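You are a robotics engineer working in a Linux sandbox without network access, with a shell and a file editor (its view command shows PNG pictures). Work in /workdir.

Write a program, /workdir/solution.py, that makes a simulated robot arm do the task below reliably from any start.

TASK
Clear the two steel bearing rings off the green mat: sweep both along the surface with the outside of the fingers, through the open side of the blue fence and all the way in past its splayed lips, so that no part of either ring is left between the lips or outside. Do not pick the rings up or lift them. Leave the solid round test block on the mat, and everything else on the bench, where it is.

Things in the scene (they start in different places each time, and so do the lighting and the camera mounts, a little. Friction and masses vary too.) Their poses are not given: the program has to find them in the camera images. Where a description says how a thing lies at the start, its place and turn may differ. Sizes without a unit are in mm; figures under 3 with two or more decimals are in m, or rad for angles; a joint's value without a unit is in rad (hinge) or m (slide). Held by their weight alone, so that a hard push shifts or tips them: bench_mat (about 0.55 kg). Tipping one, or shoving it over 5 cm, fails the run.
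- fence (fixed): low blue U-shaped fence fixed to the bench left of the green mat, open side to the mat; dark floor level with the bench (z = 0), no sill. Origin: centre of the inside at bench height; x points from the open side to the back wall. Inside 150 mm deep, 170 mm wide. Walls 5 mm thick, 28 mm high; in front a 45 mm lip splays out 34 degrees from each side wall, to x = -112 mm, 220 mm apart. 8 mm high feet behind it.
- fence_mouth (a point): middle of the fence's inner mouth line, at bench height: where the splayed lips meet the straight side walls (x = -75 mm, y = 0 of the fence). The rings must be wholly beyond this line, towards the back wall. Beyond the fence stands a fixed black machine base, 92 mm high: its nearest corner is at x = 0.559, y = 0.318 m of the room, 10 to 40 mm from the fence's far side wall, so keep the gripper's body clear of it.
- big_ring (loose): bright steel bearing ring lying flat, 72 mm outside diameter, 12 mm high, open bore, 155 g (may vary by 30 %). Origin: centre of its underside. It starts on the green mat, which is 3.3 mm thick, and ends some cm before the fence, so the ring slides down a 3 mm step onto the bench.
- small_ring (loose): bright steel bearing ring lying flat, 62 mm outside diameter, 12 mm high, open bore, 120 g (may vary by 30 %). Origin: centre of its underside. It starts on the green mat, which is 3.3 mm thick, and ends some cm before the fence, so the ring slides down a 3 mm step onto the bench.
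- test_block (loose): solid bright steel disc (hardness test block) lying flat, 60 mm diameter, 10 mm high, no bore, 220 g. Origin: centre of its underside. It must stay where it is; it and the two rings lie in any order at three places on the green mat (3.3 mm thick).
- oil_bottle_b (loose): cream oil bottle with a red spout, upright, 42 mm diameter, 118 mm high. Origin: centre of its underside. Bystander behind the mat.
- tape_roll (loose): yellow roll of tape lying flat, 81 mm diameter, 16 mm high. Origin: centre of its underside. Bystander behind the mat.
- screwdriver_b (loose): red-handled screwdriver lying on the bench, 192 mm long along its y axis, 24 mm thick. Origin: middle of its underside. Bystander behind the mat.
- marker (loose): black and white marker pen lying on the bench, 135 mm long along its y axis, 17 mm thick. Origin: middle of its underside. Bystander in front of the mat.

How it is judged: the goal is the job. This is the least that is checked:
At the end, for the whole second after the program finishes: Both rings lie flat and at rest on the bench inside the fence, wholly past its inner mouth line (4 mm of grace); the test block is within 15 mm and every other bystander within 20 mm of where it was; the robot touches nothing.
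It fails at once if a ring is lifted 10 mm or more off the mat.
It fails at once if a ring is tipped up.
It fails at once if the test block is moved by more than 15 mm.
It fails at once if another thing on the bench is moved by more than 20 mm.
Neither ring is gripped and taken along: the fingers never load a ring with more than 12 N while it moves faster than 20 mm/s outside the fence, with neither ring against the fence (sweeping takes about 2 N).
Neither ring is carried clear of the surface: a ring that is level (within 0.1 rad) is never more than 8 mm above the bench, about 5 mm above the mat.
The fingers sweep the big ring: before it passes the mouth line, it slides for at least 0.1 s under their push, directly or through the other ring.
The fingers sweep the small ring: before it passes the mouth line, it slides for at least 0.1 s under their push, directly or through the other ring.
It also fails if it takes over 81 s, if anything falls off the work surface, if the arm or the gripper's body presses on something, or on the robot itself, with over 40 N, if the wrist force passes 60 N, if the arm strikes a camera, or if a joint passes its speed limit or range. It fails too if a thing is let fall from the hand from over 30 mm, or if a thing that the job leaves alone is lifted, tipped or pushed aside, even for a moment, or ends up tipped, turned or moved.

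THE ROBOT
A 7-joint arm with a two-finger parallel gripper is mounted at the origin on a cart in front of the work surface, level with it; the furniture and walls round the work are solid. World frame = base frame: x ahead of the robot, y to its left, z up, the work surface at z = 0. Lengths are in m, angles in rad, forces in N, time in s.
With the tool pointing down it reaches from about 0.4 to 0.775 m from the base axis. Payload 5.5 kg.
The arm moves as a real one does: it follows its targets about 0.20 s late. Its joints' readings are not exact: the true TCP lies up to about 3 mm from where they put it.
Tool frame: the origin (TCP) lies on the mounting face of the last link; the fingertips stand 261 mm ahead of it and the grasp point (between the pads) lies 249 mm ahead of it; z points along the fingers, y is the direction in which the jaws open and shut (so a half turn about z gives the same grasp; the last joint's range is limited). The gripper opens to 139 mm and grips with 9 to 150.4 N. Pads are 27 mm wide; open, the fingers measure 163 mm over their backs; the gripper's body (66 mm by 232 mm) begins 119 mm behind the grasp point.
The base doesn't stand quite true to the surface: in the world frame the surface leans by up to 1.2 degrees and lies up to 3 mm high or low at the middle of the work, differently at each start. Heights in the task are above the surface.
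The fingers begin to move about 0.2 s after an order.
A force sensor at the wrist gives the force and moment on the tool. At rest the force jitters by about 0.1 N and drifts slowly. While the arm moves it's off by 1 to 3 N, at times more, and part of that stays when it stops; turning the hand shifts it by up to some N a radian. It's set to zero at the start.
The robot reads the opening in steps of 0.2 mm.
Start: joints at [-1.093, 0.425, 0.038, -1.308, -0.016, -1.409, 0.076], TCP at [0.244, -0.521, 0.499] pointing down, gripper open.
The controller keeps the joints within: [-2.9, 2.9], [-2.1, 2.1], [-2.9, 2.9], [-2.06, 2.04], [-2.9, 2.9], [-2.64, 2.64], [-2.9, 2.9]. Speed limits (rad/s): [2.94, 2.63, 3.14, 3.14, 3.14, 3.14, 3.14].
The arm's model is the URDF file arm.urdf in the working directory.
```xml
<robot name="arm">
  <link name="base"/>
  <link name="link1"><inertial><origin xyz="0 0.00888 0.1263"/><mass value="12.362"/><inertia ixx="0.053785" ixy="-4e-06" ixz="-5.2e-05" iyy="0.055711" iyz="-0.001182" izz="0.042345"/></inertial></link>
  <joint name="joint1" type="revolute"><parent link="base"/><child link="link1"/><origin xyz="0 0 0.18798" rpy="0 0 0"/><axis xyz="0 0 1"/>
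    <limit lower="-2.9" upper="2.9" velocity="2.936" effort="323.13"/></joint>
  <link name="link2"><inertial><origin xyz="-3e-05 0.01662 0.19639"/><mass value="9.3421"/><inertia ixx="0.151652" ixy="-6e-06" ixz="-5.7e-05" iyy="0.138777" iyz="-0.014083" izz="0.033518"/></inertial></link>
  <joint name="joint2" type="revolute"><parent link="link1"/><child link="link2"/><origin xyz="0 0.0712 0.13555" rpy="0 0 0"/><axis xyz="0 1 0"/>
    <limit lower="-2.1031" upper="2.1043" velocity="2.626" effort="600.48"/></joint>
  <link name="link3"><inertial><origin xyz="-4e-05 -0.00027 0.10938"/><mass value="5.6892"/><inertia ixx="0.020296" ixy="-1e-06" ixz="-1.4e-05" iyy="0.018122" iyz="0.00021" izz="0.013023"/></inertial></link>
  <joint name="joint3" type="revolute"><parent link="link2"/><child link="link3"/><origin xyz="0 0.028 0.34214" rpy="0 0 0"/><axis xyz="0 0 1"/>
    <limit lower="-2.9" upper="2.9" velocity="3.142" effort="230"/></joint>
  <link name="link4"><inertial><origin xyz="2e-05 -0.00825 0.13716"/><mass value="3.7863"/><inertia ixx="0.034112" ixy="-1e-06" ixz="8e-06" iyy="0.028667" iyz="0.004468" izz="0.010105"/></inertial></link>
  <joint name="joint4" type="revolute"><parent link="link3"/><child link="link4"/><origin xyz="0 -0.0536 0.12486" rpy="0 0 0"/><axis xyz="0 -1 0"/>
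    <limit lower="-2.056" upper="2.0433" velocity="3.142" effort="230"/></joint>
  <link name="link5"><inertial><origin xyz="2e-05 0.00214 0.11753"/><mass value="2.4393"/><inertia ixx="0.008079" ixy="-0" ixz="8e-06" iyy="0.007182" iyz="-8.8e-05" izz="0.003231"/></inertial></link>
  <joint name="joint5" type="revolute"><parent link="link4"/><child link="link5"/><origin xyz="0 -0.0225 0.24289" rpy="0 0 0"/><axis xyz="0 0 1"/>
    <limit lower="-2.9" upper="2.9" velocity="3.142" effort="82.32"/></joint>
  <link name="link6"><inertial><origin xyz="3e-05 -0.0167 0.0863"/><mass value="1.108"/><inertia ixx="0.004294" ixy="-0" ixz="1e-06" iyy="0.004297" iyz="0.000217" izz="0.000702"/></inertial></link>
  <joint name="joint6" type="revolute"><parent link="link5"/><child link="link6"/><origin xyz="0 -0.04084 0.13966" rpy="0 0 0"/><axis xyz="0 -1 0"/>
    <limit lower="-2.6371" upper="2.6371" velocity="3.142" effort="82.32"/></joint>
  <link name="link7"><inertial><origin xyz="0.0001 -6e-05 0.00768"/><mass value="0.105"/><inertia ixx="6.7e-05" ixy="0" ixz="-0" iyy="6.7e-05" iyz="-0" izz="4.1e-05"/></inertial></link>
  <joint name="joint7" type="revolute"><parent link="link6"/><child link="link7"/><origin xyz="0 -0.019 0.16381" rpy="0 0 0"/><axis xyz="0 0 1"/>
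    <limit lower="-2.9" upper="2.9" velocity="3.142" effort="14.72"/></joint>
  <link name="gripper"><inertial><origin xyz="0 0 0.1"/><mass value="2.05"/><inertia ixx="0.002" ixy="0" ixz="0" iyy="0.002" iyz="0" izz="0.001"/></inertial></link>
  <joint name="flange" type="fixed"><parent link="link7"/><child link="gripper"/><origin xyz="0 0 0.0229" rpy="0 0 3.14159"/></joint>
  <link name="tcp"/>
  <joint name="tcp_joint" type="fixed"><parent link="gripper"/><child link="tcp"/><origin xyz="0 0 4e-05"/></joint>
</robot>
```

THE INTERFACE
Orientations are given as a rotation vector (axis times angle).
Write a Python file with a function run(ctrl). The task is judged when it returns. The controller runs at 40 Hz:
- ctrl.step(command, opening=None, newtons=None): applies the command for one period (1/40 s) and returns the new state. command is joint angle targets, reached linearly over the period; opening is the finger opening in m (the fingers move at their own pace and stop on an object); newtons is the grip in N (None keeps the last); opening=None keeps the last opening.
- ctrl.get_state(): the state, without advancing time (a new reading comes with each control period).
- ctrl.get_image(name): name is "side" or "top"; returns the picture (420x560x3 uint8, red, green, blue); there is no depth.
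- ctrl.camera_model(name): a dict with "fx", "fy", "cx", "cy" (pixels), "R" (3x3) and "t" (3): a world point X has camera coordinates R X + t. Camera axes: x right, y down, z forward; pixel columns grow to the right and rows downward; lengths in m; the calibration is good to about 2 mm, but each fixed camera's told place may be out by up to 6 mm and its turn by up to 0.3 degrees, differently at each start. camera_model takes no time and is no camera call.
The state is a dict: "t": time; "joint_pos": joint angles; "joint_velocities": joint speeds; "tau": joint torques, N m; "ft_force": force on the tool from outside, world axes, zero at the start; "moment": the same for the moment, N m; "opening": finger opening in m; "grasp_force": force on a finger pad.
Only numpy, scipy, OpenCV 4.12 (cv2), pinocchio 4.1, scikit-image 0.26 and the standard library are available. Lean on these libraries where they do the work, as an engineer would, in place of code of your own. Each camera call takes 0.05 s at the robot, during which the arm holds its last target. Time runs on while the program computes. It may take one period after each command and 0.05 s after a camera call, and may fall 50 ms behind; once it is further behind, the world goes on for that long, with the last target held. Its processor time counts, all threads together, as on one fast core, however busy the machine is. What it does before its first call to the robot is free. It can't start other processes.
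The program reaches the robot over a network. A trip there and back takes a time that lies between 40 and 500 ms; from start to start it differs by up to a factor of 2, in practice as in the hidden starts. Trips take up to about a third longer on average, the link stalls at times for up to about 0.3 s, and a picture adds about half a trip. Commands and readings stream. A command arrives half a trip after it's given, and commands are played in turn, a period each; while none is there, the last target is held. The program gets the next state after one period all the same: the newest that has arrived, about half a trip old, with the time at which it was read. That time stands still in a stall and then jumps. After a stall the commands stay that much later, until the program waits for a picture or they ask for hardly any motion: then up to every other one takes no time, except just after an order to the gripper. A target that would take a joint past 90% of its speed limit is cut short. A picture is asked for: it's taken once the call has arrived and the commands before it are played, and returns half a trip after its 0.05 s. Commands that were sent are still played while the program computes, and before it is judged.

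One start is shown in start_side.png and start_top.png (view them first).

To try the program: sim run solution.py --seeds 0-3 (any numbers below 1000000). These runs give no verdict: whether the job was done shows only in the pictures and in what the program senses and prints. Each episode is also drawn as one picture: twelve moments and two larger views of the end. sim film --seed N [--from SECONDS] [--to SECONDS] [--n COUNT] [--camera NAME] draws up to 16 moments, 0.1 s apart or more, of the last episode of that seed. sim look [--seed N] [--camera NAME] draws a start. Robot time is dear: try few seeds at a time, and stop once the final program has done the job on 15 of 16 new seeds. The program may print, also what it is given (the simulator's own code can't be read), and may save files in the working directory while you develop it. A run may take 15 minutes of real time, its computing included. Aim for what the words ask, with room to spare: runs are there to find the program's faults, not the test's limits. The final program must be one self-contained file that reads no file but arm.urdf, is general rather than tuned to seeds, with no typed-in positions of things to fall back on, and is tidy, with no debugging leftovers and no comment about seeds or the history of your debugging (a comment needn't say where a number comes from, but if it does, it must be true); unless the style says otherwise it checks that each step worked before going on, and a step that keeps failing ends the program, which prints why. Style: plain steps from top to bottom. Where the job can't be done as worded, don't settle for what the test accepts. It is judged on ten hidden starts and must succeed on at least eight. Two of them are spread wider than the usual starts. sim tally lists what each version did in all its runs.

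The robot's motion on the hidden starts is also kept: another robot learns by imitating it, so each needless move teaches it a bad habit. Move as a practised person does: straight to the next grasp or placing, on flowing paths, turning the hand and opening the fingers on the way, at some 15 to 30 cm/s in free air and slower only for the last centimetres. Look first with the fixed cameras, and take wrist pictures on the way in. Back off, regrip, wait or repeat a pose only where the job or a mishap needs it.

View /workdir/start_side.png

View /workdir/start_top.png

```bash
cd /workdir; ls -la; sim --help; cat arm.urdf | head -50; nproc; python -V
```

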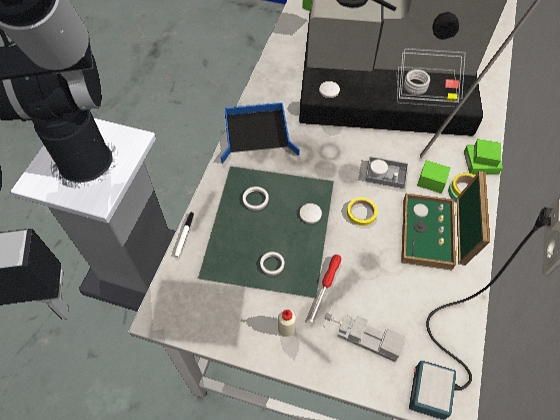

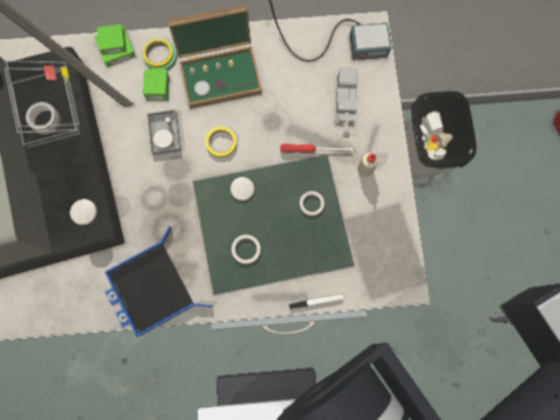

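```text
total 700
drwxr-xr-x  3 agent agent   4096 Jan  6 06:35 .
drwxr-xr-x 23 root  root    4096 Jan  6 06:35 ..
-rw-r--r--  1 agent agent   3476 Jan  1  1970 arm.urdf
drwxr-xr-x  2 agent agent   4096 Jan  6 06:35 pics
-rw-r--r--  1 agent agent 404572 Jan  1  1970 start_side.png
-rw-r--r--  1 agent agent 291599 Jan  1  1970 start_top.png
usage: sim [-h] {run,look,film,tally} ...

positional arguments:
  {run,look,film,tally}

options:
  -h, --help            show this help message and exit
<robot name="arm">
  <link name="base"/>
  <link name="link1"><inertial><origin xyz="0 0.00888 0.1263"/><mass value="12.362"/><inertia ixx="0.053785" ixy="-4e-06" ixz="-5.2e-05" iyy="0.055711" iyz="-0.001182" izz="0.042345"/></inertial></link>
  <joint name="joint1" type="revolute"><parent link="base"/><child link="link1"/><origin xyz="0 0 0.18798" rpy="0 0 0"/><axis xyz="0 0 1"/>
    <limit lower="-2.9" upper="2.9" velocity="2.936" effort="323.13"/></joint>
  <link name="link2"><inertial><origin xyz="-3e-05 0.01662 0.19639"/><mass value="9.3421"/><inertia ixx="0.151652" ixy="-6e-06" ixz="-5.7e-05" iyy="0.138777" iyz="-0.014083" izz="0.033518"/></inertial></link>
  <joint name="joint2" type="revolute"><parent link="link1"/><child link="link2"/><origin xyz="0 0.0712 0.13555" rpy="0 0 0"/><axis xyz="0 1 0"/>
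    <limit lower="-2.1031" upper="2.1043" velocity="2.626" effort="600.48"/></joint>
  <link name="link3"><inertial><origin xyz="-4e-05 -0.00027 0.10938"/><mass value="5.6892"/><inertia ixx="0.020296" ixy="-1e-06" ixz="-1.4e-05" iyy="0.018122" iyz="0.00021" izz="0.013023"/></inertial></link>
  <joint name="joint3" type="revolute"><parent link="link2"/><child link="link3"/><origin xyz="0 0.028 0.34214" rpy="0 0 0"/><axis xyz="0 0 1"/>
    <limit lower="-2.9" upper="2.9" velocity="3.142" effort="230"/></joint>
  <link name="link4"><inertial><origin xyz="2e-05 -0.00825 0.13716"/><mass value="3.7863"/><inertia ixx="0.034112" ixy="-1e-06" ixz="8e-06" iyy="0.028667" iyz="0.004468" izz="0.010105"/></inertial></link>
  <joint name="joint4" type="revolute"><parent link="link3"/><child link="link4"/><origin xyz="0 -0.0536 0.12486" rpy="0 0 0"/><axis xyz="0 -1 0"/>
    <limit lower="-2.056" upper="2.0433" velocity="3.142" effort="230"/></joint>
  <link name="link5"><inertial><origin xyz="2e-05 0.00214 0.11753"/><mass value="2.4393"/><inertia ixx="0.008079" ixy="-0" ixz="8e-06" iyy="0.007182" iyz="-8.8e-05" izz="0.003231"/></inertial></link>
  <joint name="joint5" type="revolute"><parent link="link4"/><child link="link5"/><origin xyz="0 -0.0225 0.24289" rpy="0 0 0"/><axis xyz="0 0 1"/>
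    <limit lower="-2.9" upper="2.9" velocity="3.142" effort="82.32"/></joint>
  <link name="link6"><inertial><origin xyz="3e-05 -0.0167 0.0863"/><mass value="1.108"/><inertia ixx="0.004294" ixy="-0" ixz="1e-06" iyy="0.004297" iyz="0.000217" izz="0.000702"/></inertial></link>
  <joint name="joint6" type="revolute"><parent link="link5"/><child link="link6"/><origin xyz="0 -0.04084 0.13966" rpy="0 0 0"/><axis xyz="0 -1 0"/>
    <limit lower="-2.6371" upper="2.6371" velocity="3.142" effort="82.32"/></joint>
  <link name="link7"><inertial><origin xyz="0.0001 -6e-05 0.00768"/><mass value="0.105"/><inertia ixx="6.7e-05" ixy="0" ixz="-0" iyy="6.7e-05" iyz="-0" izz="4.1e-05"/></inertial></link>
  <joint name="joint7" type="revolute"><parent link="link6"/><child link="link7"/><origin xyz="0 -0.019 0.16381" rpy="0 0 0"/><axis xyz="0 0 1"/>
    <limit lower="-2.9" upper="2.9" velocity="3.142" effort="14.72"/></joint>
  <link name="gripper"><inertial><origin xyz="0 0 0.1"/><mass value="2.05"/><inertia ixx="0.002" ixy="0" ixz="0" iyy="0.002" iyz="0" izz="0.001"/></inertial></link>
  <joint name="flange" type="fixed"><parent link="link7"/><child link="gripper"/><origin xyz="0 0 0.0229" rpy="0 0 3.14159"/></joint>
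  <link name="tcp"/>
  <joint name="tcp_joint" type="fixed"><parent link="gripper"/><child link="tcp"/><origin xyz="0 0 4e-05"/></joint>
</robot>4
Python 3.13.15
```

```bash
cd /workdir; for c in run look film tally; do sim $c --help; done; ls pics; sim look --seed 1; ls pics
```

```text
usage: sim run [-h] [--seeds SEEDS] [--film] program

positional arguments:
  program

options:
  -h, --help     show this help message and exit
  --seeds SEEDS
  --film
usage: sim look [-h] [--seed SEED] [--camera CAMERA]

options:
  -h, --help       show this help message and exit
  --seed SEED
  --camera CAMERA
usage: sim film [-h] [--seed SEED] [--from START] [--to STOP] [--n N]
                [--camera CAMERA]

options:
  -h, --help       show this help message and exit
  --seed SEED
  --from START
  --to STOP
  --n N
  --camera CAMERA
usage: sim tally [-h] [program]

positional arguments:
  program

options:
  -h, --help  show this help message and exit
picture: /workdir/pics/look_1.png
look_1.png
```

View /workdir/pics/look_1.png

```bash
cd /workdir; mkdir -p data; cat > grab.py <<'E'
import numpy as np, pickle, time, os
def run(ctrl):
    d={}
    s=ctrl.get_state()
    for n in("top","side"):
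        d[n]=ctrl.get_image(n); d[n+"_m"]=ctrl.camera_model(n)
    d['s']=s
    k=len(os.listdir('/workdir/data'))
    import hashlib
    h=hashlib.md5(d['top'].tobytes()).hexdigest()[:6]
    pickle.dump(d,open(f'/workdir/data/{h}.pkl','wb'))
    print(h,s,ctrl.get_state()['t'],d['top_m'],d['side_m'])
E
sim run grab.py --seeds 0-1; ls data pics
```

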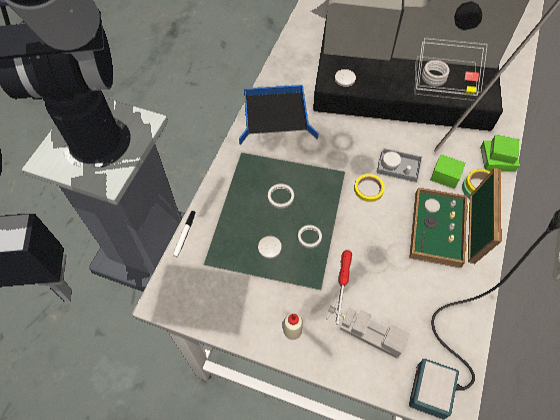

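```text
seed 0: ran (1.72 s)
  peaks (forces smoothed over 0.04 s; joint_speed as a share of its limit): {'wrist_N': 0.05, 'joint_speed': 0.0}
  printed:
    a2916e {'t': 0.0, 'joint_pos': array([-1.09340286,  0.42477937,  0.0376871 , -1.30832023, -0.01552708,
           -1.40882778,  0.07641433]), 'joint_velocities': array([-3.18325792e-03, -1.39214731e-03, -2.63349205e-03, -5.80135938e-05,
            1.48652060e-03,  4.65980737e-03,  4.65818217e-04]), 'tau': array([-4.96933339e-01, -7.22836323e+01, -3.14631215e+00,  2.87224976e+01,
           -1.91476574e+00,  2.45802307e-02,  5.24839741e-02]), 'ft_force': array([0., 0., 0.]), 'moment': array([-0.00440378, -0.00284853, -0.00662398]), 'grasp_force': 0.0, 'opening': 0.138725} 0.375 {'fx': 529.7015749007152, 'fy': 529.7015749007152, 'cx': 269.7849077345074, 'cy': 208.96192574703835, 'R': array([[-0.00451739, -0.99993921, -0.01005826],
           [-0.97904298,  0.00647048, -0.2035509 ],
           [ 0.2036036 ,  0.00892795, -0.9790127 ]]), 't': array([-0.01530929,  0.60406038,  1.23105085])} {'fx': 509.8787490042931, 'fy': 509.8787490042931, 'cx': 278.51301696797105, 'cy': 210.12938116575003, 'R': array([[ 0.95174176,  0.30673503, -0.0100619 ],
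           [ 0.25431127, -0.80658493, -0.53361646],
           [-0.17179463,  0.50530621, -0.84566674]]), 't': array([-0.54366095, -0.1629166 ,  1.4647863 ])}
seed 1: ran (1.67 s)
  peaks (forces smoothed over 0.04 s; joint_speed as a share of its limit): {'wrist_N': 0.04, 'joint_speed': 0.0}
  printed:
    3de748 {'t': 0.0, 'joint_pos': array([-1.09340736,  0.42478636,  0.0376598 , -1.30899053, -0.01554587,
           -1.40880043,  0.0763959 ]), 'joint_velocities': array([-0.00273611, -0.00013011,  0.00331175,  0.00262618,  0.00162943,
            0.00270159,  0.00142648]), 'tau': array([ 8.06620979e-01, -7.24489070e+01, -2.57289018e+00,  2.58977178e+01,
           -1.71605785e+00,  2.24526927e-02,  5.17590426e-02]), 'ft_force': array([0., 0., 0.]), 'moment': array([ 0.00653661, -0.01495546,  0.00442472]), 'grasp_force': 0.0, 'opening': 0.138725} 0.3 {'fx': 529.7015749007152, 'fy': 529.7015749007152, 'cx': 269.7849077345074, 'cy': 208.96192574703835, 'R': array([[-0.01894116, -0.99980922,  0.0047705 ],
           [-0.9863464 ,  0.01790499, -0.16370765],
           [ 0.16359101, -0.00780617, -0.98649736]]), 't': array([-0.024127  ,  0.574252  ,  1.24731484])} {'fx': 509.8787490042931, 'fy': 509.8787490042931, 'cx': 278.51301696797105, 'cy': 210.12938116575003, 'R': array([[ 0.93944046,  0.34193236, -0.02310566],
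           [ 0.28295362, -0.81190508, -0.51063431],
           [-0.193362  ,  0.4731727 , -0.85948748]]), 't': array([-0.53428449, -0.19852862,  1.49466362])}
2 run
data:
3de748.pkl
a2916e.pkl

pics:
look_1.png
```

```bash
cd /workdir; sim run grab.py --seeds 2-19 > grab.log; grep -E "^seed|^    [0-9a-f]{6} " grab.log | cut -c1-30 | paste - - > map.txt; cat map.txt
python - <<'E'
import re,os
m={'a2916e':0,'3de748':1}
for l in open('map.txt'):
    m[re.search(r'\s([0-9a-f]{6}) \{',l).group(1)]=int(re.search(r'seed (\d+)',l).group(1))
for h,s in m.items(): os.rename(f'data/{h}.pkl',f'data/s{s:03d}.pkl')
E
cat > rect.py <<'E'
import pickle,numpy as np,cv2,glob
def rect(im,m,z=0,res=0.001,x=(0.28,0.80),y=(-0.3,0.45)):
    X,Y=np.meshgrid(np.arange(x[1],x[0],-res),np.arange(y[1],y[0],-res),indexing='ij')
    P=np.stack([X,Y,np.full_like(X,z)],-1)@m['R'].T+m['t']
    return cv2.remap(im,(m['fx']*P[...,0]/P[...,2]+m['cx']).astype('f'),(m['fy']*P[...,1]/P[...,2]+m['cy']).astype('f'),cv2.INTER_CUBIC)
if __name__=='__main__':
    D=[pickle.load(open(f,'rb')) for f in sorted(glob.glob('data/s*.pkl'))]
    T=[rect(d['top'],d['top_m'],res=0.002) for d in D]
    cv2.imwrite('pics/a.png',np.vstack([np.hstack(T[i:i+4]) for i in range(0,20,4)])[...,::-1])
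    cv2.imwrite('pics/b.png',np.vstack([np.hstack([rect(d[n],d[n+'_m']) for n in('top','side')]) for d in D[:2]])[...,::-1])
E
python rect.py
```

View /workdir/pics/a.png

View /workdir/pics/b.png

```text
seed 2: ran (1.75 s)	    2c376c {'t': 0.0, 'joint_p
seed 3: ran (1.67 s)	    86ad11 {'t': 0.0, 'joint_p
seed 4: ran (1.68 s)	    333490 {'t': 0.0, 'joint_p
seed 5: ran (2.06 s)	    840a0e {'t': 0.0, 'joint_p
seed 6: ran (1.76 s)	    71ee95 {'t': 0.0, 'joint_p
seed 7: ran (1.67 s)	    4a27a9 {'t': 0.0, 'joint_p
seed 8: ran (1.72 s)	    41c960 {'t': 0.0, 'joint_p
seed 9: ran (1.85 s)	    a0f31f {'t': 0.0, 'joint_p
seed 10: ran (1.82 s)	    02a74c {'t': 0.0, 'joint_p
seed 11: ran (1.75 s)	    a35ce0 {'t': 0.0, 'joint_p
seed 12: ran (1.72 s)	    0fd73e {'t': 0.0, 'joint_p
seed 13: ran (1.74 s)	    f868aa {'t': 0.0, 'joint_p
seed 14: ran (1.76 s)	    987d86 {'t': 0.0, 'joint_p
seed 15: ran (1.74 s)	    56fdaf {'t': 0.0, 'joint_p
seed 16: ran (1.76 s)	    8f549f {'t': 0.0, 'joint_p
seed 17: ran (1.82 s)	    c6597a {'t': 0.0, 'joint_p
seed 18: ran (1.82 s)	    4ca18e {'t': 0.0, 'joint_p
seed 19: ran (1.85 s)	    f150f3 {'t': 0.0, 'joint_p
```

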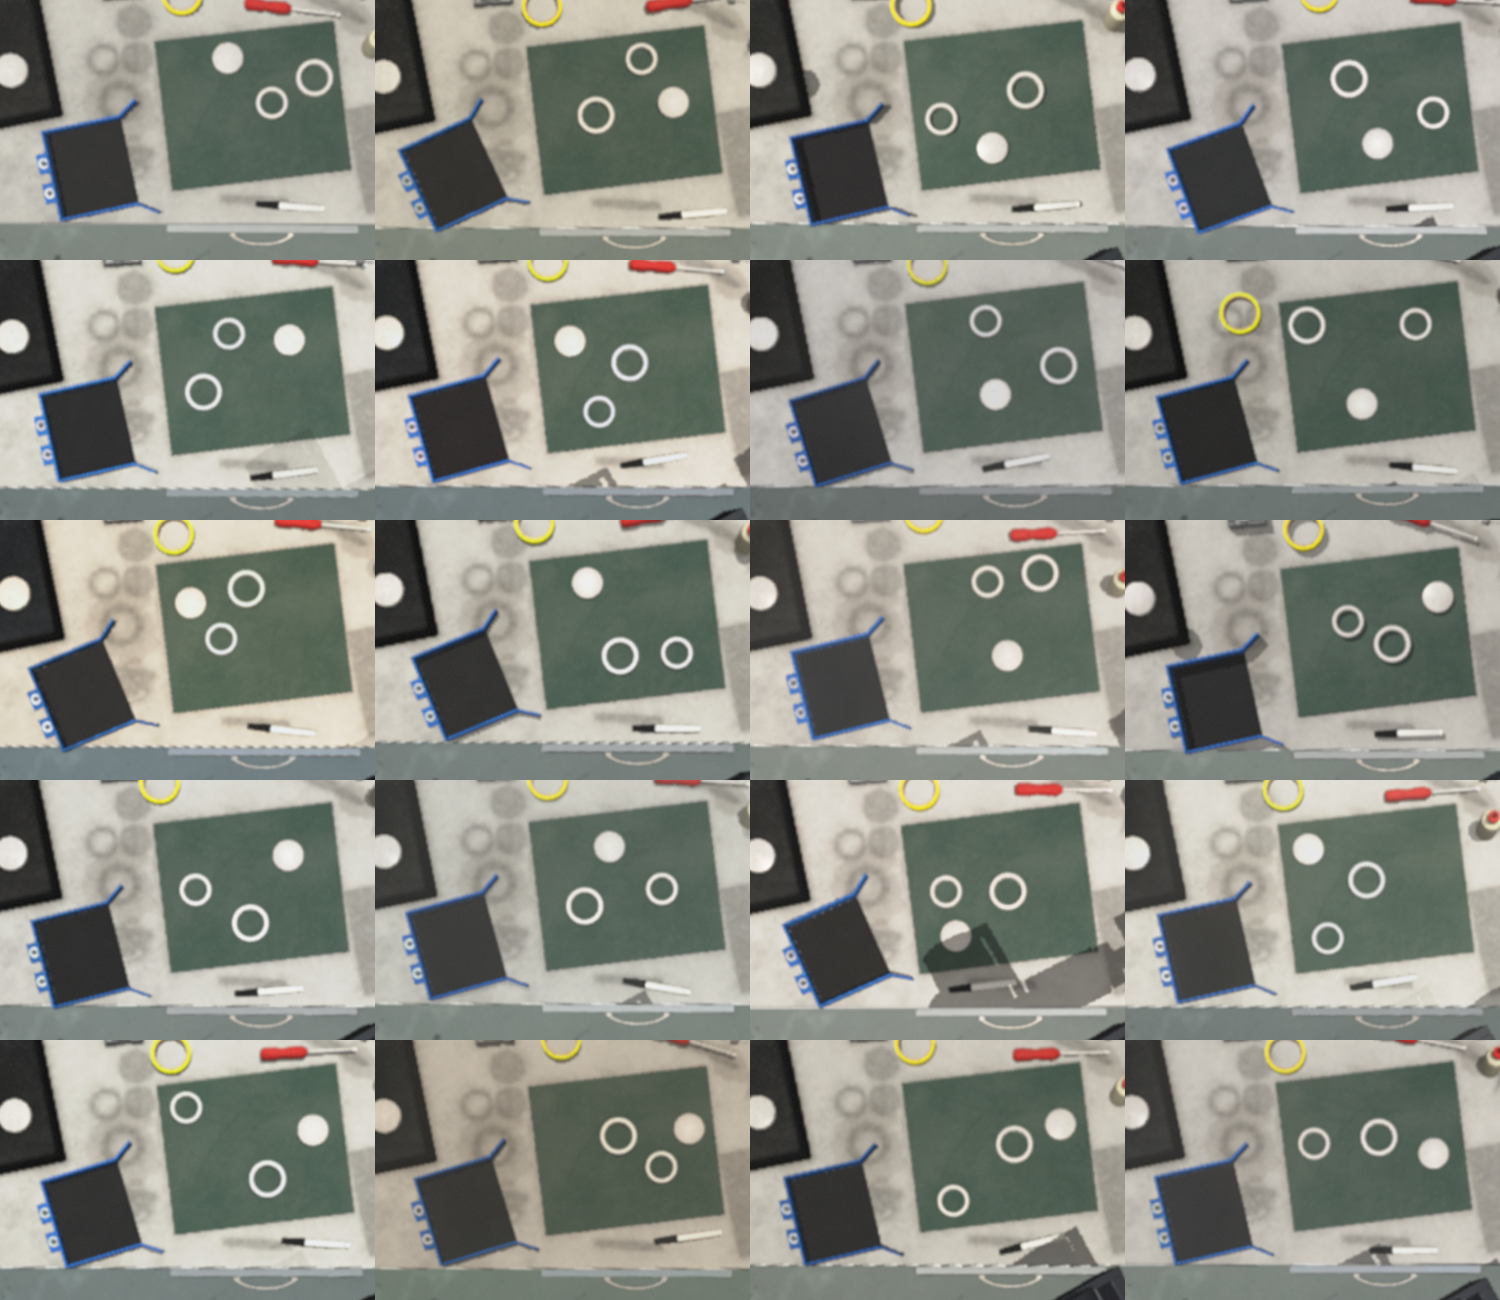

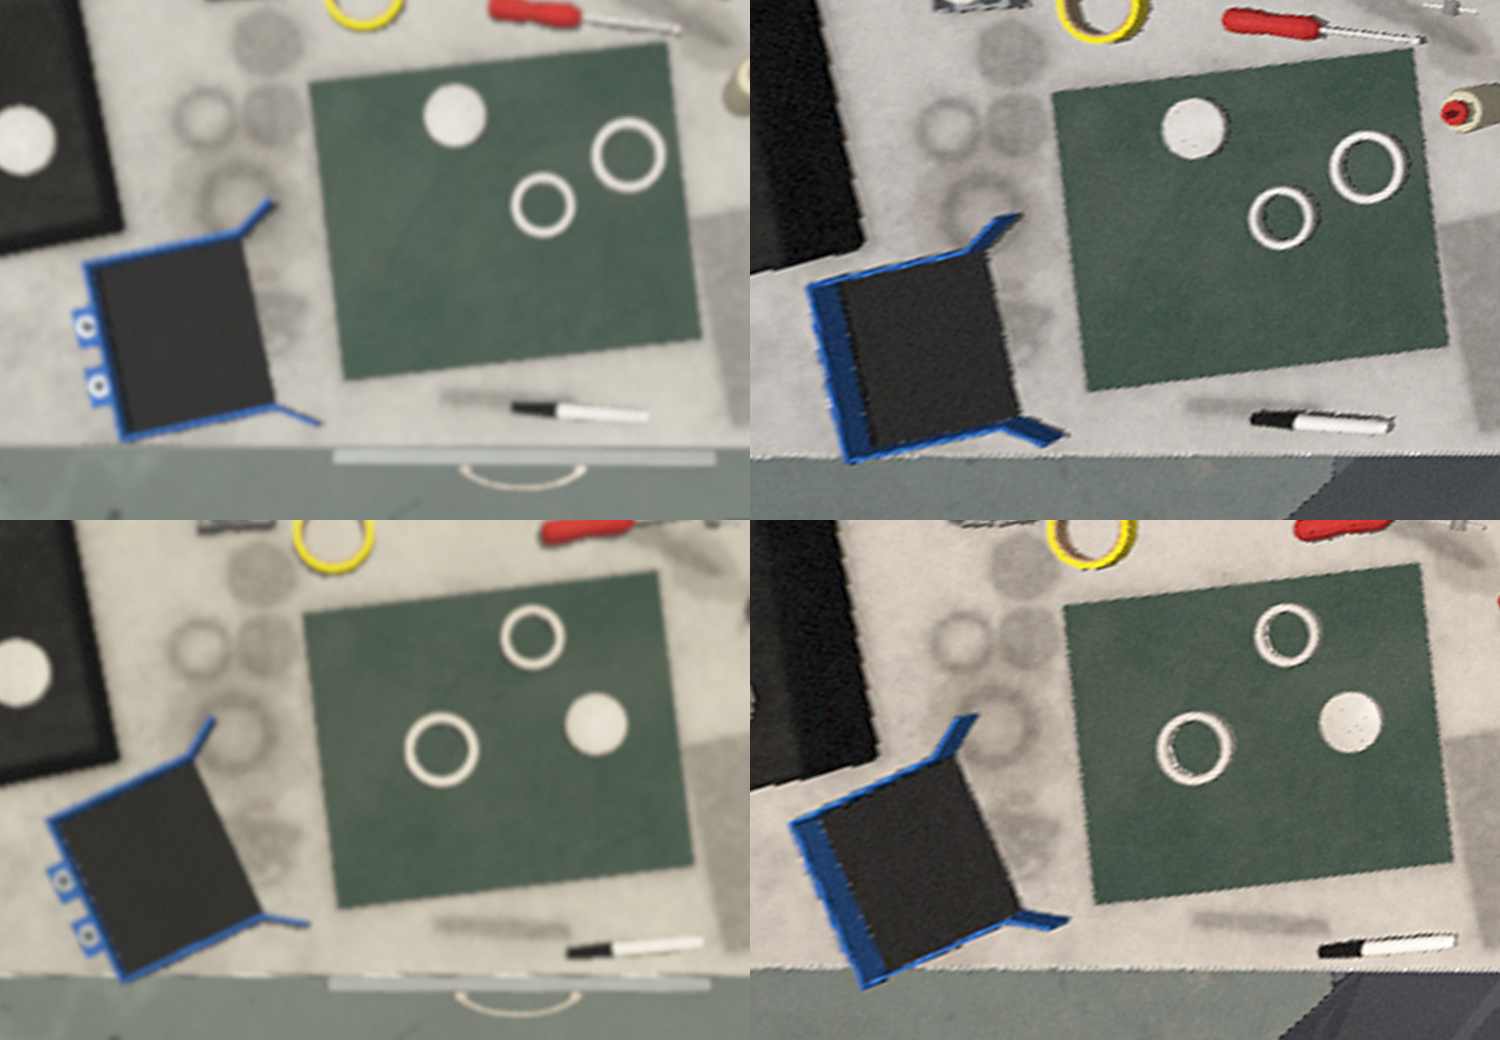

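```bash
cd /workdir; cat > probe.py <<'E'
import numpy as np, pickle, pinocchio as pin, hashlib
M=pin.buildModelFromUrdf('arm.urdf'); D=M.createData(); F=M.getFrameId('tcp')
def fk(q):
    pin.framesForwardKinematics(M,D,q); T=D.oMf[F]; return T.translation+T.rotation[:,2]*0.261,T.rotation.copy()
def Rz(y): 
    c,s=np.cos(y),np.sin(y); return np.array([[c,s,0],[s,-c,0],[0,0,-1.]])
def ik(p,yaw,q):
    q=q.copy();R=Rz(yaw);t=p-R[:,2]*0.261
    for i in range(20):
        J=pin.computeFrameJacobian(M,D,q,F,pin.LOCAL_WORLD_ALIGNED); pin.framesForwardKinematics(M,D,q);T=D.oMf[F]
        e=np.r_[t-T.translation,pin.log3(R@T.rotation.T)]
        if np.abs(e).max()<1e-6:break
        k=[0,1,3,4,5,6]; q[k]+=np.linalg.solve(J[:,k],e)
    return q
def run(ctrl):
    s=ctrl.get_state(); q=s['joint_pos'].copy(); p,R=fk(q); yaw=np.arctan2(R[1,0],R[0,0]); print(p,yaw)
    out={}
    for n in("top","side"): out[n]=ctrl.get_image(n); out[n+'_m']=ctrl.camera_model(n)
    log=[]
    def step(pp,yy,o=None):
        nonlocal q,p,yaw
        q=ik(pp,yy,q);p=pp;yaw=yy
        s=ctrl.step(q,o); log.append(np.r_[s['t'],pp,fk(s['joint_pos'])[0],s['ft_force'],s['opening']]); return s
    def move(p1,y1,T,o=None):
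        p0,y0=p.copy(),yaw;n=int(T*40)
        for i in range(1,n+1):
            u=i/n;u=u**3*(10-15*u+6*u*u); step(p0+(np.array(p1)-p0)*u,y0+(y1-y0)*u,o)
    y=yaw+((np.pi/2-yaw+np.pi/2)%np.pi-np.pi/2)
    move([0.5,0.1,0.16],y,3,0.03)
    for i,(a,b) in enumerate([(0.47,0.26),(0.43,-0.21),(0.72,0.20),(0.6,0.17)][:3]):
        move([a,b,0.06],y,1.8); move([a,b,0.012],y,0.8); move(p,y,0.6)
        f0=np.mean([l[9] for l in log[-5:]])
        while p[2]>-0.015:
            s=step(p-[0,0,0.003/40],y)
            if s['ft_force'][2]-f0>3:break
        move(p,y,0.8); move(p+[0,0,0.004],y,0.8)
        out[f'im{i}']=[ctrl.get_image(n) for n in('top','side')]
        move([a,b,0.06],y,0.6)
    out['log']=np.array(log)
    pickle.dump(out,open('probe.pkl','wb'))
E
sim run probe.py --seeds 0; ls pics; python -c "import matplotlib"
```

```text
seed 0: ran (28.57 s)
  peaks (forces smoothed over 0.04 s; joint_speed as a share of its limit): {'wrist_N': 25.98, 'joint_speed': 0.39}
  printed:
    [ 0.24387539 -0.52069927  0.23837487] -1.132969068155094
seed 0 drawn, picture: /workdir/pics/film_21_0.png
1 run
a.png
b.png
film_21_0.png
look_1.png
Traceback (most recent call last):
  File "<string>", line 1, in <module>
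    import matplotlib
ModuleNotFoundError: No module named 'matplotlib'
```

View /workdir/pics/film_21_0.png

```bash
cd /workdir; python - <<'E'
import pickle,numpy as np,cv2
np.set_printoptions(precision=2,suppress=True,linewidth=150)
o=pickle.load(open('probe.pkl','rb'));L=o['log']
for i in range(len(L)):
    if L[i,3]<0.0125 and (i%8==0 or (L[i,9]>1.5 and i%2==0)): print(i,f"{L[i,0]:.3f}",L[i,1:7]*1000,L[i,7:10],L[i,10])
cv2.imwrite('pics/a.png',np.vstack([np.hstack(o[f'im{i}']) for i in range(3)])[...,::-1])
E
```

View /workdir/pics/a.png

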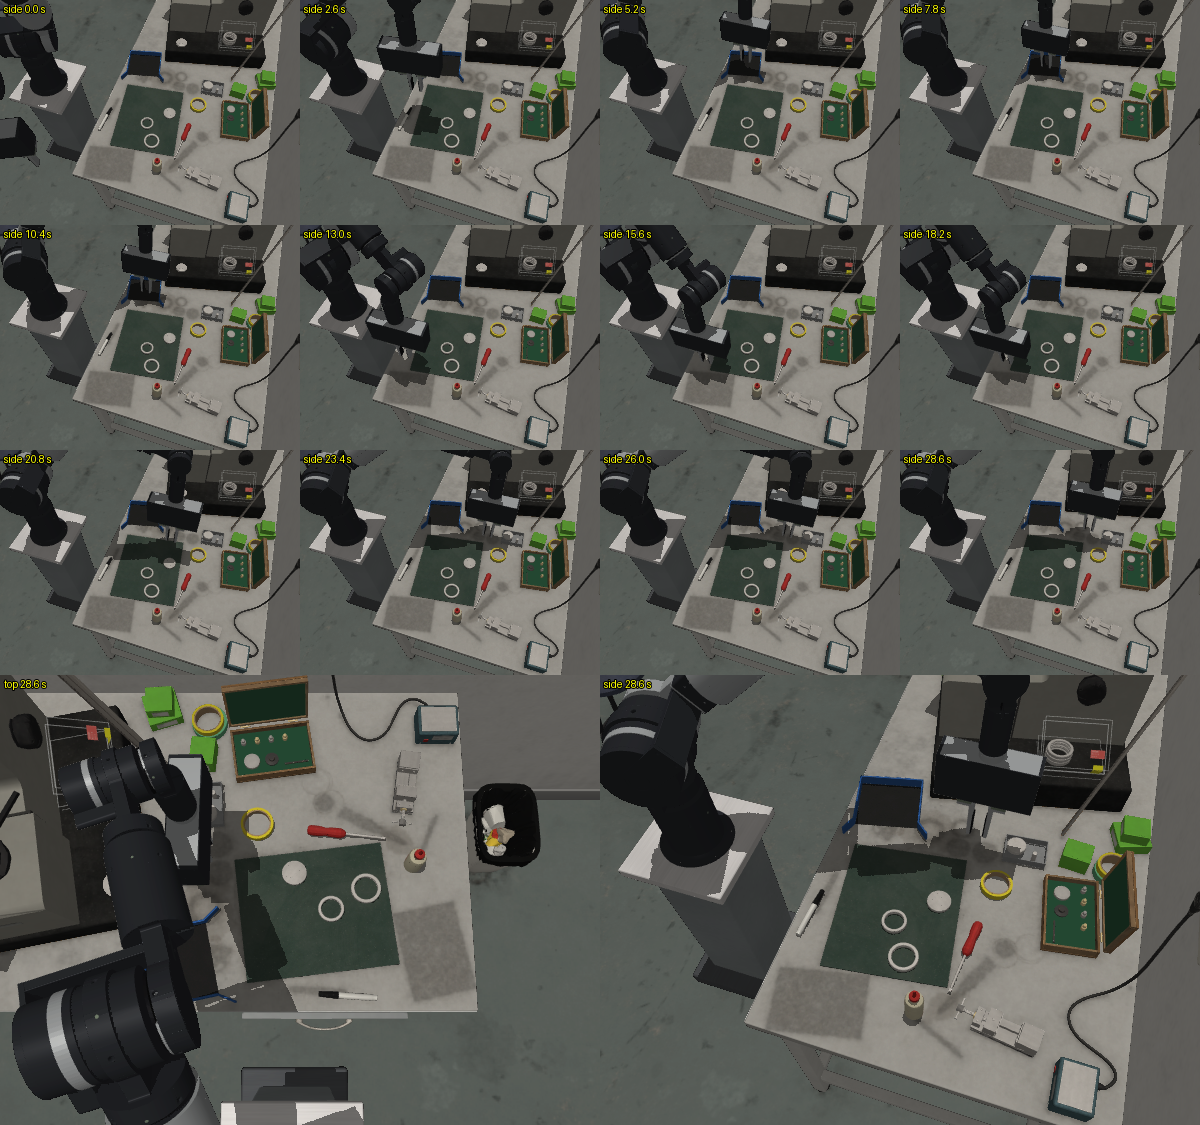

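```text
224 6.000 [470.   260.    12.   469.56 259.63  22.71] [ 0.74  0.52 -0.49] 0.03007
232 6.200 [470.   260.    12.   469.54 259.69  13.52] [ 0.29 -0.14 -0.51] 0.03007
240 6.400 [470.   260.    12.   470.31 260.2   12.83] [ 0.3   0.01 -0.14] 0.03007
248 6.583 [470.   260.    11.92 470.24 260.16  12.48] [ 0.13  0.02 -0.03] 0.03007
256 6.783 [470.   260.    11.32 470.05 260.06  12.08] [ 0.04  0.18 -0.1 ] 0.03007
264 7.000 [470.   260.    10.72 470.01 260.06  11.59] [-0.02  0.29 -0.1 ] 0.03007
272 7.200 [470.   260.    10.12 469.99 259.99  11.01] [ 0.05  0.32 -0.08] 0.03007
280 7.400 [470.   260.     9.52 469.99 260.    10.43] [0.18 0.04 0.03] 0.03007
288 7.600 [470.   260.     8.92 469.98 260.03   9.83] [ 0.42  0.12 -0.22] 0.03007
296 7.800 [470.   260.     8.32 469.99 260.02   9.23] [ 0.54  0.36 -0.28] 0.03007
304 7.983 [470.   260.     7.72 469.99 260.02   8.68] [ 0.33  0.02 -0.17] 0.03007
312 8.192 [470.   260.     7.12 469.99 260.02   8.06] [ 0.39  0.23 -0.02] 0.03007
316 8.292 [470.   260.     6.82 470.02 259.99   7.79] [-0.43 -0.08  3.64] 0.03007
318 8.350 [470.   260.     6.82 470.03 260.     7.74] [-1.94 -0.31  9.67] 0.029915
320 8.400 [470.   260.     6.82 470.04 260.     7.73] [-2.62 -0.59 10.98] 0.029915
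322 8.433 [470.   260.     6.82 470.05 260.     7.71] [-3.17 -0.82 12.09] 0.029915
324 8.492 [470.   260.     6.82 470.05 260.     7.69] [-4.06 -0.97 15.71] 0.029915
326 8.517 [470.   260.     6.82 470.07 260.     7.68] [-4.56 -0.94 17.35] 0.029915
328 8.517 [470.   260.     6.82 470.07 260.     7.68] [-4.56 -0.94 17.35] 0.029915
330 8.650 [470.   260.     6.82 470.07 260.     7.67] [-5.29 -1.35 19.14] 0.029915
332 8.700 [470.   260.     6.82 470.07 259.99   7.67] [-5.4  -1.34 19.25] 0.029915
334 8.750 [470.   260.     6.82 470.05 260.     7.66] [-5.5  -1.27 20.53] 0.029915
336 8.800 [470.   260.     6.82 470.07 259.99   7.66] [-5.52 -1.31 20.84] 0.029915
338 8.842 [470.   260.     6.82 470.06 260.     7.66] [-5.55 -1.31 20.83] 0.029915
340 8.883 [470.   260.     6.82 470.07 260.     7.67] [-5.6  -1.32 20.82] 0.029915
342 8.933 [470.   260.     6.82 470.06 259.99   7.66] [-5.68 -1.32 20.81] 0.029915
344 9.000 [470.   260.     6.82 470.07 260.     7.67] [-5.63 -1.32 20.86] 0.029915
346 9.050 [470.   260.     6.82 470.07 260.     7.67] [-5.63 -1.38 20.83] 0.029915
348 9.092 [470.   260.     6.82 470.07 260.     7.66] [-5.69 -1.28 20.89] 0.029915
350 9.142 [470.   260.     6.83 470.06 259.99   7.66] [-5.64 -1.25 20.93] 0.029915
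352 9.200 [470.   260.     6.89 470.07 260.01   7.67] [-5.63 -1.33 20.84] 0.029915
354 9.250 [470.   260.     7.02 470.06 259.98   7.66] [-5.66 -1.32 20.94] 0.029915
356 9.300 [470.   260.     7.24 470.07 260.     7.66] [-5.62 -1.35 20.92] 0.029915
358 9.350 [470.   260.     7.55 470.06 260.     7.66] [-5.59 -1.36 20.87] 0.029915
360 9.400 [470.   260.     7.93 470.07 260.01   7.66] [-5.57 -1.36 20.88] 0.029915
362 9.442 [470.   260.     8.36 470.08 259.99   7.67] [-5.69 -1.32 21.01] 0.029915
364 9.450 [470.   260.     8.82 470.06 260.01   7.67] [-5.63 -1.34 20.82] 0.029915
366 9.550 [470.   260.     9.29 470.08 259.99   7.67] [-5.63 -1.33 20.91] 0.029915
368 9.600 [470.   260.     9.72 470.07 260.     7.67] [-5.61 -1.35 20.9 ] 0.029915
370 9.625 [470.   260.    10.1  470.06 260.01   7.67] [-5.59 -1.3  20.97] 0.029915
372 9.692 [470.   260.    10.41 470.06 260.     7.67] [-5.31 -1.14 20.72] 0.029915
374 9.750 [470.   260.    10.63 470.05 259.98   7.68] [-3.24 -0.1  18.73] 0.029915
376 9.792 [470.   260.    10.76 470.03 259.98   7.71] [-1.66  0.54 12.69] 0.029915
378 9.842 [470.   260.    10.82 470.01 259.98   7.8 ] [0.66 1.13 3.84] 0.029915
512 13.567 [ 430.   -210.     12.    429.17 -209.53   18.06] [-0.17  0.05 -1.08] 0.03007
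520 13.758 [ 430.   -210.     12.    429.77 -209.9    13.05] [ 0.4  -0.06 -0.46] 0.03007
528 13.967 [ 430.   -210.     12.    430.4  -210.17   12.76] [-0.11  0.13  0.17] 0.03007
536 14.167 [ 430.   -210.     11.7   430.14 -210.06   12.24] [0.02 0.29 0.07] 0.03007
544 14.358 [ 430.   -210.     11.1   430.07 -210.03   11.94] [-0.01  0.08  0.02] 0.03007
552 14.567 [ 430.   -210.     10.5   430.   -210.     11.34] [ 0.   -0.17  0.16] 0.03007
560 14.742 [ 430.   -210.      9.9   430.   -210.     10.86] [ 0.04 -0.09 -0.26] 0.03007
568 14.967 [ 430.   -210.      9.3   430.01 -210.01   10.21] [ 0.09 -0.08 -0.05] 0.03007
576 15.158 [ 430.   -210.      8.7   429.99 -210.01    9.63] [-0.17 -0.09 -0.18] 0.03007
584 15.367 [ 430.   -210.      8.1   430.   -210.01    9.01] [ 0.07 -0.21 -0.12] 0.03007
592 15.567 [ 430.   -210.      7.5   430.   -210.01    8.42] [ 0.11 -0.33 -0.14] 0.03007
600 15.767 [ 430.   -210.      6.9   430.   -210.02    7.82] [ 0.4  -0.08 -0.12] 0.03007
608 15.958 [ 430.   -210.      6.3   430.   -210.01    7.24] [ 0.17  0.22 -0.19] 0.03007
616 16.150 [ 430.   -210.      5.7   430.   -210.01    6.66] [ 0.14  0.15 -0.24] 0.03007
624 16.342 [ 430.   -210.      5.1   430.   -210.02    6.1 ] [ 0.04 -0.04  0.02] 0.03007
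632 16.567 [ 430.   -210.      4.5   429.99 -210.03    5.43] [0.19 0.24 0.59] 0.03007
634 16.592 [ 430.   -210.      4.35  430.   -210.04    5.37] [-0.23  0.38  2.88] 0.03007
636 16.658 [ 430.   -210.      4.27  430.   -210.04    5.31] [-1.    1.26  7.65] 0.029915
638 16.717 [ 430.   -210.      4.27  430.01 -210.04    5.28] [-1.75  1.87  9.79] 0.029915
640 16.750 [ 430.   -210.      4.27  430.03 -210.05    5.27] [-2.23  2.16 11.43] 0.029915
642 16.817 [ 430.   -210.      4.27  430.04 -210.05    5.23] [-2.98  2.9  16.07] 0.029915
644 16.867 [ 430.   -210.      4.27  430.04 -210.05    5.19] [-3.66  3.52 19.86] 0.029915
646 16.917 [ 430.   -210.      4.27  430.05 -210.07    5.17] [-4.17  3.92 22.56] 0.029915
648 16.967 [ 430.   -210.      4.27  430.05 -210.08    5.16] [-4.59  4.11 23.82] 0.029915
650 17.017 [ 430.   -210.      4.27  430.1  -210.09    5.15] [-4.28  3.54 24.21] 0.029915
652 17.067 [ 430.   -210.      4.27  430.17 -210.16    5.15] [-4.26  3.52 24.2 ] 0.029915
654 17.108 [ 430.   -210.      4.27  430.18 -210.17    5.14] [-4.39  3.78 24.8 ] 0.029915
656 17.167 [ 430.   -210.      4.27  430.17 -210.17    5.14] [-4.46  3.76 25.04] 0.029915
658 17.200 [ 430.   -210.      4.27  430.18 -210.17    5.14] [-4.43  3.73 25.11] 0.029915
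660 17.267 [ 430.   -210.      4.27  430.18 -210.17    5.14] [-4.49  3.85 25.14] 0.029915
662 17.308 [ 430.   -210.      4.27  430.18 -210.17    5.14] [-4.57  3.82 25.16] 0.029915
664 17.350 [ 430.   -210.      4.27  430.19 -210.17    5.14] [-4.49  3.82 25.21] 0.029915
666 17.417 [ 430.   -210.      4.27  430.19 -210.18    5.14] [-4.55  3.8  25.2 ] 0.029915
668 17.467 [ 430.   -210.      4.28  430.18 -210.17    5.14] [-4.52  3.73 25.29] 0.029915
670 17.517 [ 430.   -210.      4.3   430.19 -210.17    5.14] [-4.57  3.83 25.3 ] 0.029915
672 17.558 [ 430.   -210.      4.39  430.18 -210.18    5.14] [-4.6   3.75 25.24] 0.029915
674 17.608 [ 430.   -210.      4.57  430.19 -210.17    5.14] [-4.61  3.92 25.31] 0.029915
676 17.658 [ 430.   -210.      4.83  430.18 -210.17    5.14] [-4.58  3.84 25.28] 0.029915
678 17.708 [ 430.   -210.      5.18  430.18 -210.17    5.14] [-4.61  3.75 25.24] 0.029915
680 17.767 [ 430.   -210.      5.59  430.19 -210.17    5.13] [-4.62  3.79 25.26] 0.029915
682 17.808 [ 430.   -210.      6.04  430.19 -210.18    5.14] [-4.57  3.87 25.21] 0.029915
684 17.858 [ 430.   -210.      6.51  430.19 -210.17    5.14] [-4.53  3.88 25.15] 0.029915
686 17.908 [ 430.   -210.      6.96  430.18 -210.17    5.13] [-4.61  3.84 25.23] 0.029915
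688 17.967 [ 430.   -210.      7.37  430.18 -210.17    5.14] [-4.6   3.77 25.25] 0.029915
690 18.008 [ 430.   -210.      7.72  430.18 -210.16    5.14] [-3.26  3.22 24.42] 0.029915
692 18.058 [ 430.   -210.      7.98  430.14 -210.16    5.18] [-1.29  2.1  19.75] 0.029915
694 18.108 [ 430.   -210.      8.16  430.12 -210.15    5.28] [0.66 0.63 9.5 ] 0.029915
696 18.158 [ 430.   -210.      8.25  430.03 -210.11    5.39] [ 2.   -0.42  1.43] 0.03007
704 18.850 [ 430.   -210.     11.61  429.92 -210.06    8.18] [ 0.14 -0.08 -0.06] 0.03007
824 21.850 [720.   200.    12.34 719.82 200.08  33.41] [ 1.13 -0.12  0.59] 0.03007
832 22.050 [720.   200.    12.   719.24 200.05  16.81] [-0.08  0.02 -0.63] 0.03007
840 22.150 [720.   200.    12.   719.48 200.11  13.74] [ 0.16  0.06 -0.88] 0.03007
848 22.442 [720.   200.    12.   720.19 200.35  12.71] [ 0.18  0.24 -0.15] 0.03007
856 22.625 [720.   200.    11.62 720.05 200.31  12.27] [ 0.07 -0.07 -0.21] 0.03007
864 22.825 [720.   200.    11.02 720.01 200.1   11.88] [ 0.32  0.38 -0.2 ] 0.03007
872 23.050 [720.   200.    10.42 720.   200.01  11.26] [ 0.01 -0.21  0.14] 0.03007
880 23.242 [720.   200.     9.82 719.98 200.05  10.67] [-0.04 -0.04  0.1 ] 0.03007
888 23.450 [720.   200.     9.22 720.02 200.    10.09] [-0.01  0.07 -0.02] 0.03007
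896 23.650 [720.   200.     8.62 720.01 200.02   9.49] [-0.01 -0.28 -0.05] 0.03007
904 23.808 [720.   200.     8.02 720.01 200.04   9.03] [ 0.18 -0.12 -0.12] 0.03007
912 24.042 [720.   200.     7.42 719.98 200.04   8.31] [ 0.1   0.03 -0.34] 0.03007
920 24.058 [720.   200.     6.82 719.98 200.03   8.26] [ 0.15 -0.06 -0.51] 0.03007
922 24.283 [720.   200.     6.67 720.   200.06   7.81] [-0.34 -0.07  3.99] 0.03007
924 24.350 [720.   200.     6.67 720.02 200.06   7.82] [-1.1  -0.38  4.24] 0.029915
926 24.392 [720.   200.     6.67 720.02 200.06   7.82] [-1.09 -0.39  4.26] 0.029915
928 24.425 [720.   200.     6.67 720.02 200.06   7.79] [-1.5  -0.52  5.45] 0.029915
930 24.483 [720.   200.     6.67 720.04 200.04   7.79] [-2.26 -0.53  7.68] 0.029915
932 24.500 [720.   200.     6.67 720.03 200.06   7.77] [-2.48 -0.65  8.23] 0.029915
934 24.592 [720.   200.     6.67 720.05 200.04   7.75] [-3.67 -0.15 11.62] 0.029915
936 24.650 [720.   200.     6.67 720.05 200.05   7.74] [-4.28 -0.26 12.71] 0.029915
938 24.692 [720.   200.     6.67 720.07 200.03   7.75] [-4.46 -0.28 13.27] 0.029915
940 24.750 [720.   200.     6.67 720.05 200.04   7.73] [-4.74 -0.34 13.82] 0.029915
942 24.792 [720.   200.     6.67 720.05 200.06   7.73] [-4.82 -0.39 14.04] 0.029915
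944 24.850 [720.   200.     6.67 720.06 200.07   7.73] [-4.93 -0.37 14.29] 0.029915
946 24.900 [720.   200.     6.67 720.07 200.04   7.74] [-4.91 -0.39 14.39] 0.029915
948 24.950 [720.   200.     6.67 720.06 200.05   7.72] [-4.91 -0.42 14.4 ] 0.029915
950 24.992 [720.   200.     6.67 720.05 200.05   7.73] [-5.05 -0.42 14.51] 0.029915
952 25.050 [720.   200.     6.67 720.06 200.05   7.73] [-4.94 -0.4  14.56] 0.029915
954 25.100 [720.   200.     6.67 720.07 200.05   7.74] [-5.06 -0.46 14.59] 0.029915
956 25.150 [720.   200.     6.68 720.07 200.05   7.74] [-5.   -0.39 14.52] 0.029915
958 25.175 [720.   200.     6.74 720.06 200.05   7.73] [-5.03 -0.41 14.6 ] 0.029915
960 25.250 [720.   200.     6.87 720.06 200.05   7.73] [-4.98 -0.43 14.54] 0.029915
962 25.300 [720.   200.     7.09 720.07 200.04   7.73] [-4.98 -0.39 14.58] 0.029915
964 25.333 [720.   200.     7.4  720.06 200.05   7.72] [-5.01 -0.34 14.52] 0.029915
966 25.392 [720.   200.     7.78 720.07 200.04   7.72] [-5.01 -0.39 14.57] 0.029915
968 25.450 [720.   200.     8.21 720.06 200.04   7.73] [-4.99 -0.38 14.59] 0.029915
970 25.492 [720.   200.     8.67 720.07 200.06   7.73] [-4.94 -0.3  14.51] 0.029915
972 25.550 [720.   200.     9.14 720.07 200.06   7.73] [-5.04 -0.48 14.57] 0.029915
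974 25.583 [720.   200.     9.57 720.06 200.04   7.73] [-4.94 -0.34 14.5 ] 0.029915
976 25.642 [720.   200.     9.95 720.06 200.06   7.74] [-5.03 -0.3  14.53] 0.029915
978 25.700 [720.   200.    10.26 720.06 200.05   7.73] [-5.03 -0.42 14.6 ] 0.029915
980 25.742 [720.   200.    10.48 720.04 200.04   7.73] [-3.37  0.13 13.78] 0.029915
982 25.783 [720.   200.    10.61 720.03 200.05   7.75] [-2.39  0.3  10.9 ] 0.029915
984 25.783 [720.   200.    10.67 720.03 200.05   7.75] [-2.39  0.3  10.9 ] 0.029915
986 25.783 [720.   200.    10.67 720.03 200.05   7.75] [-2.39  0.3  10.9 ] 0.029915
```

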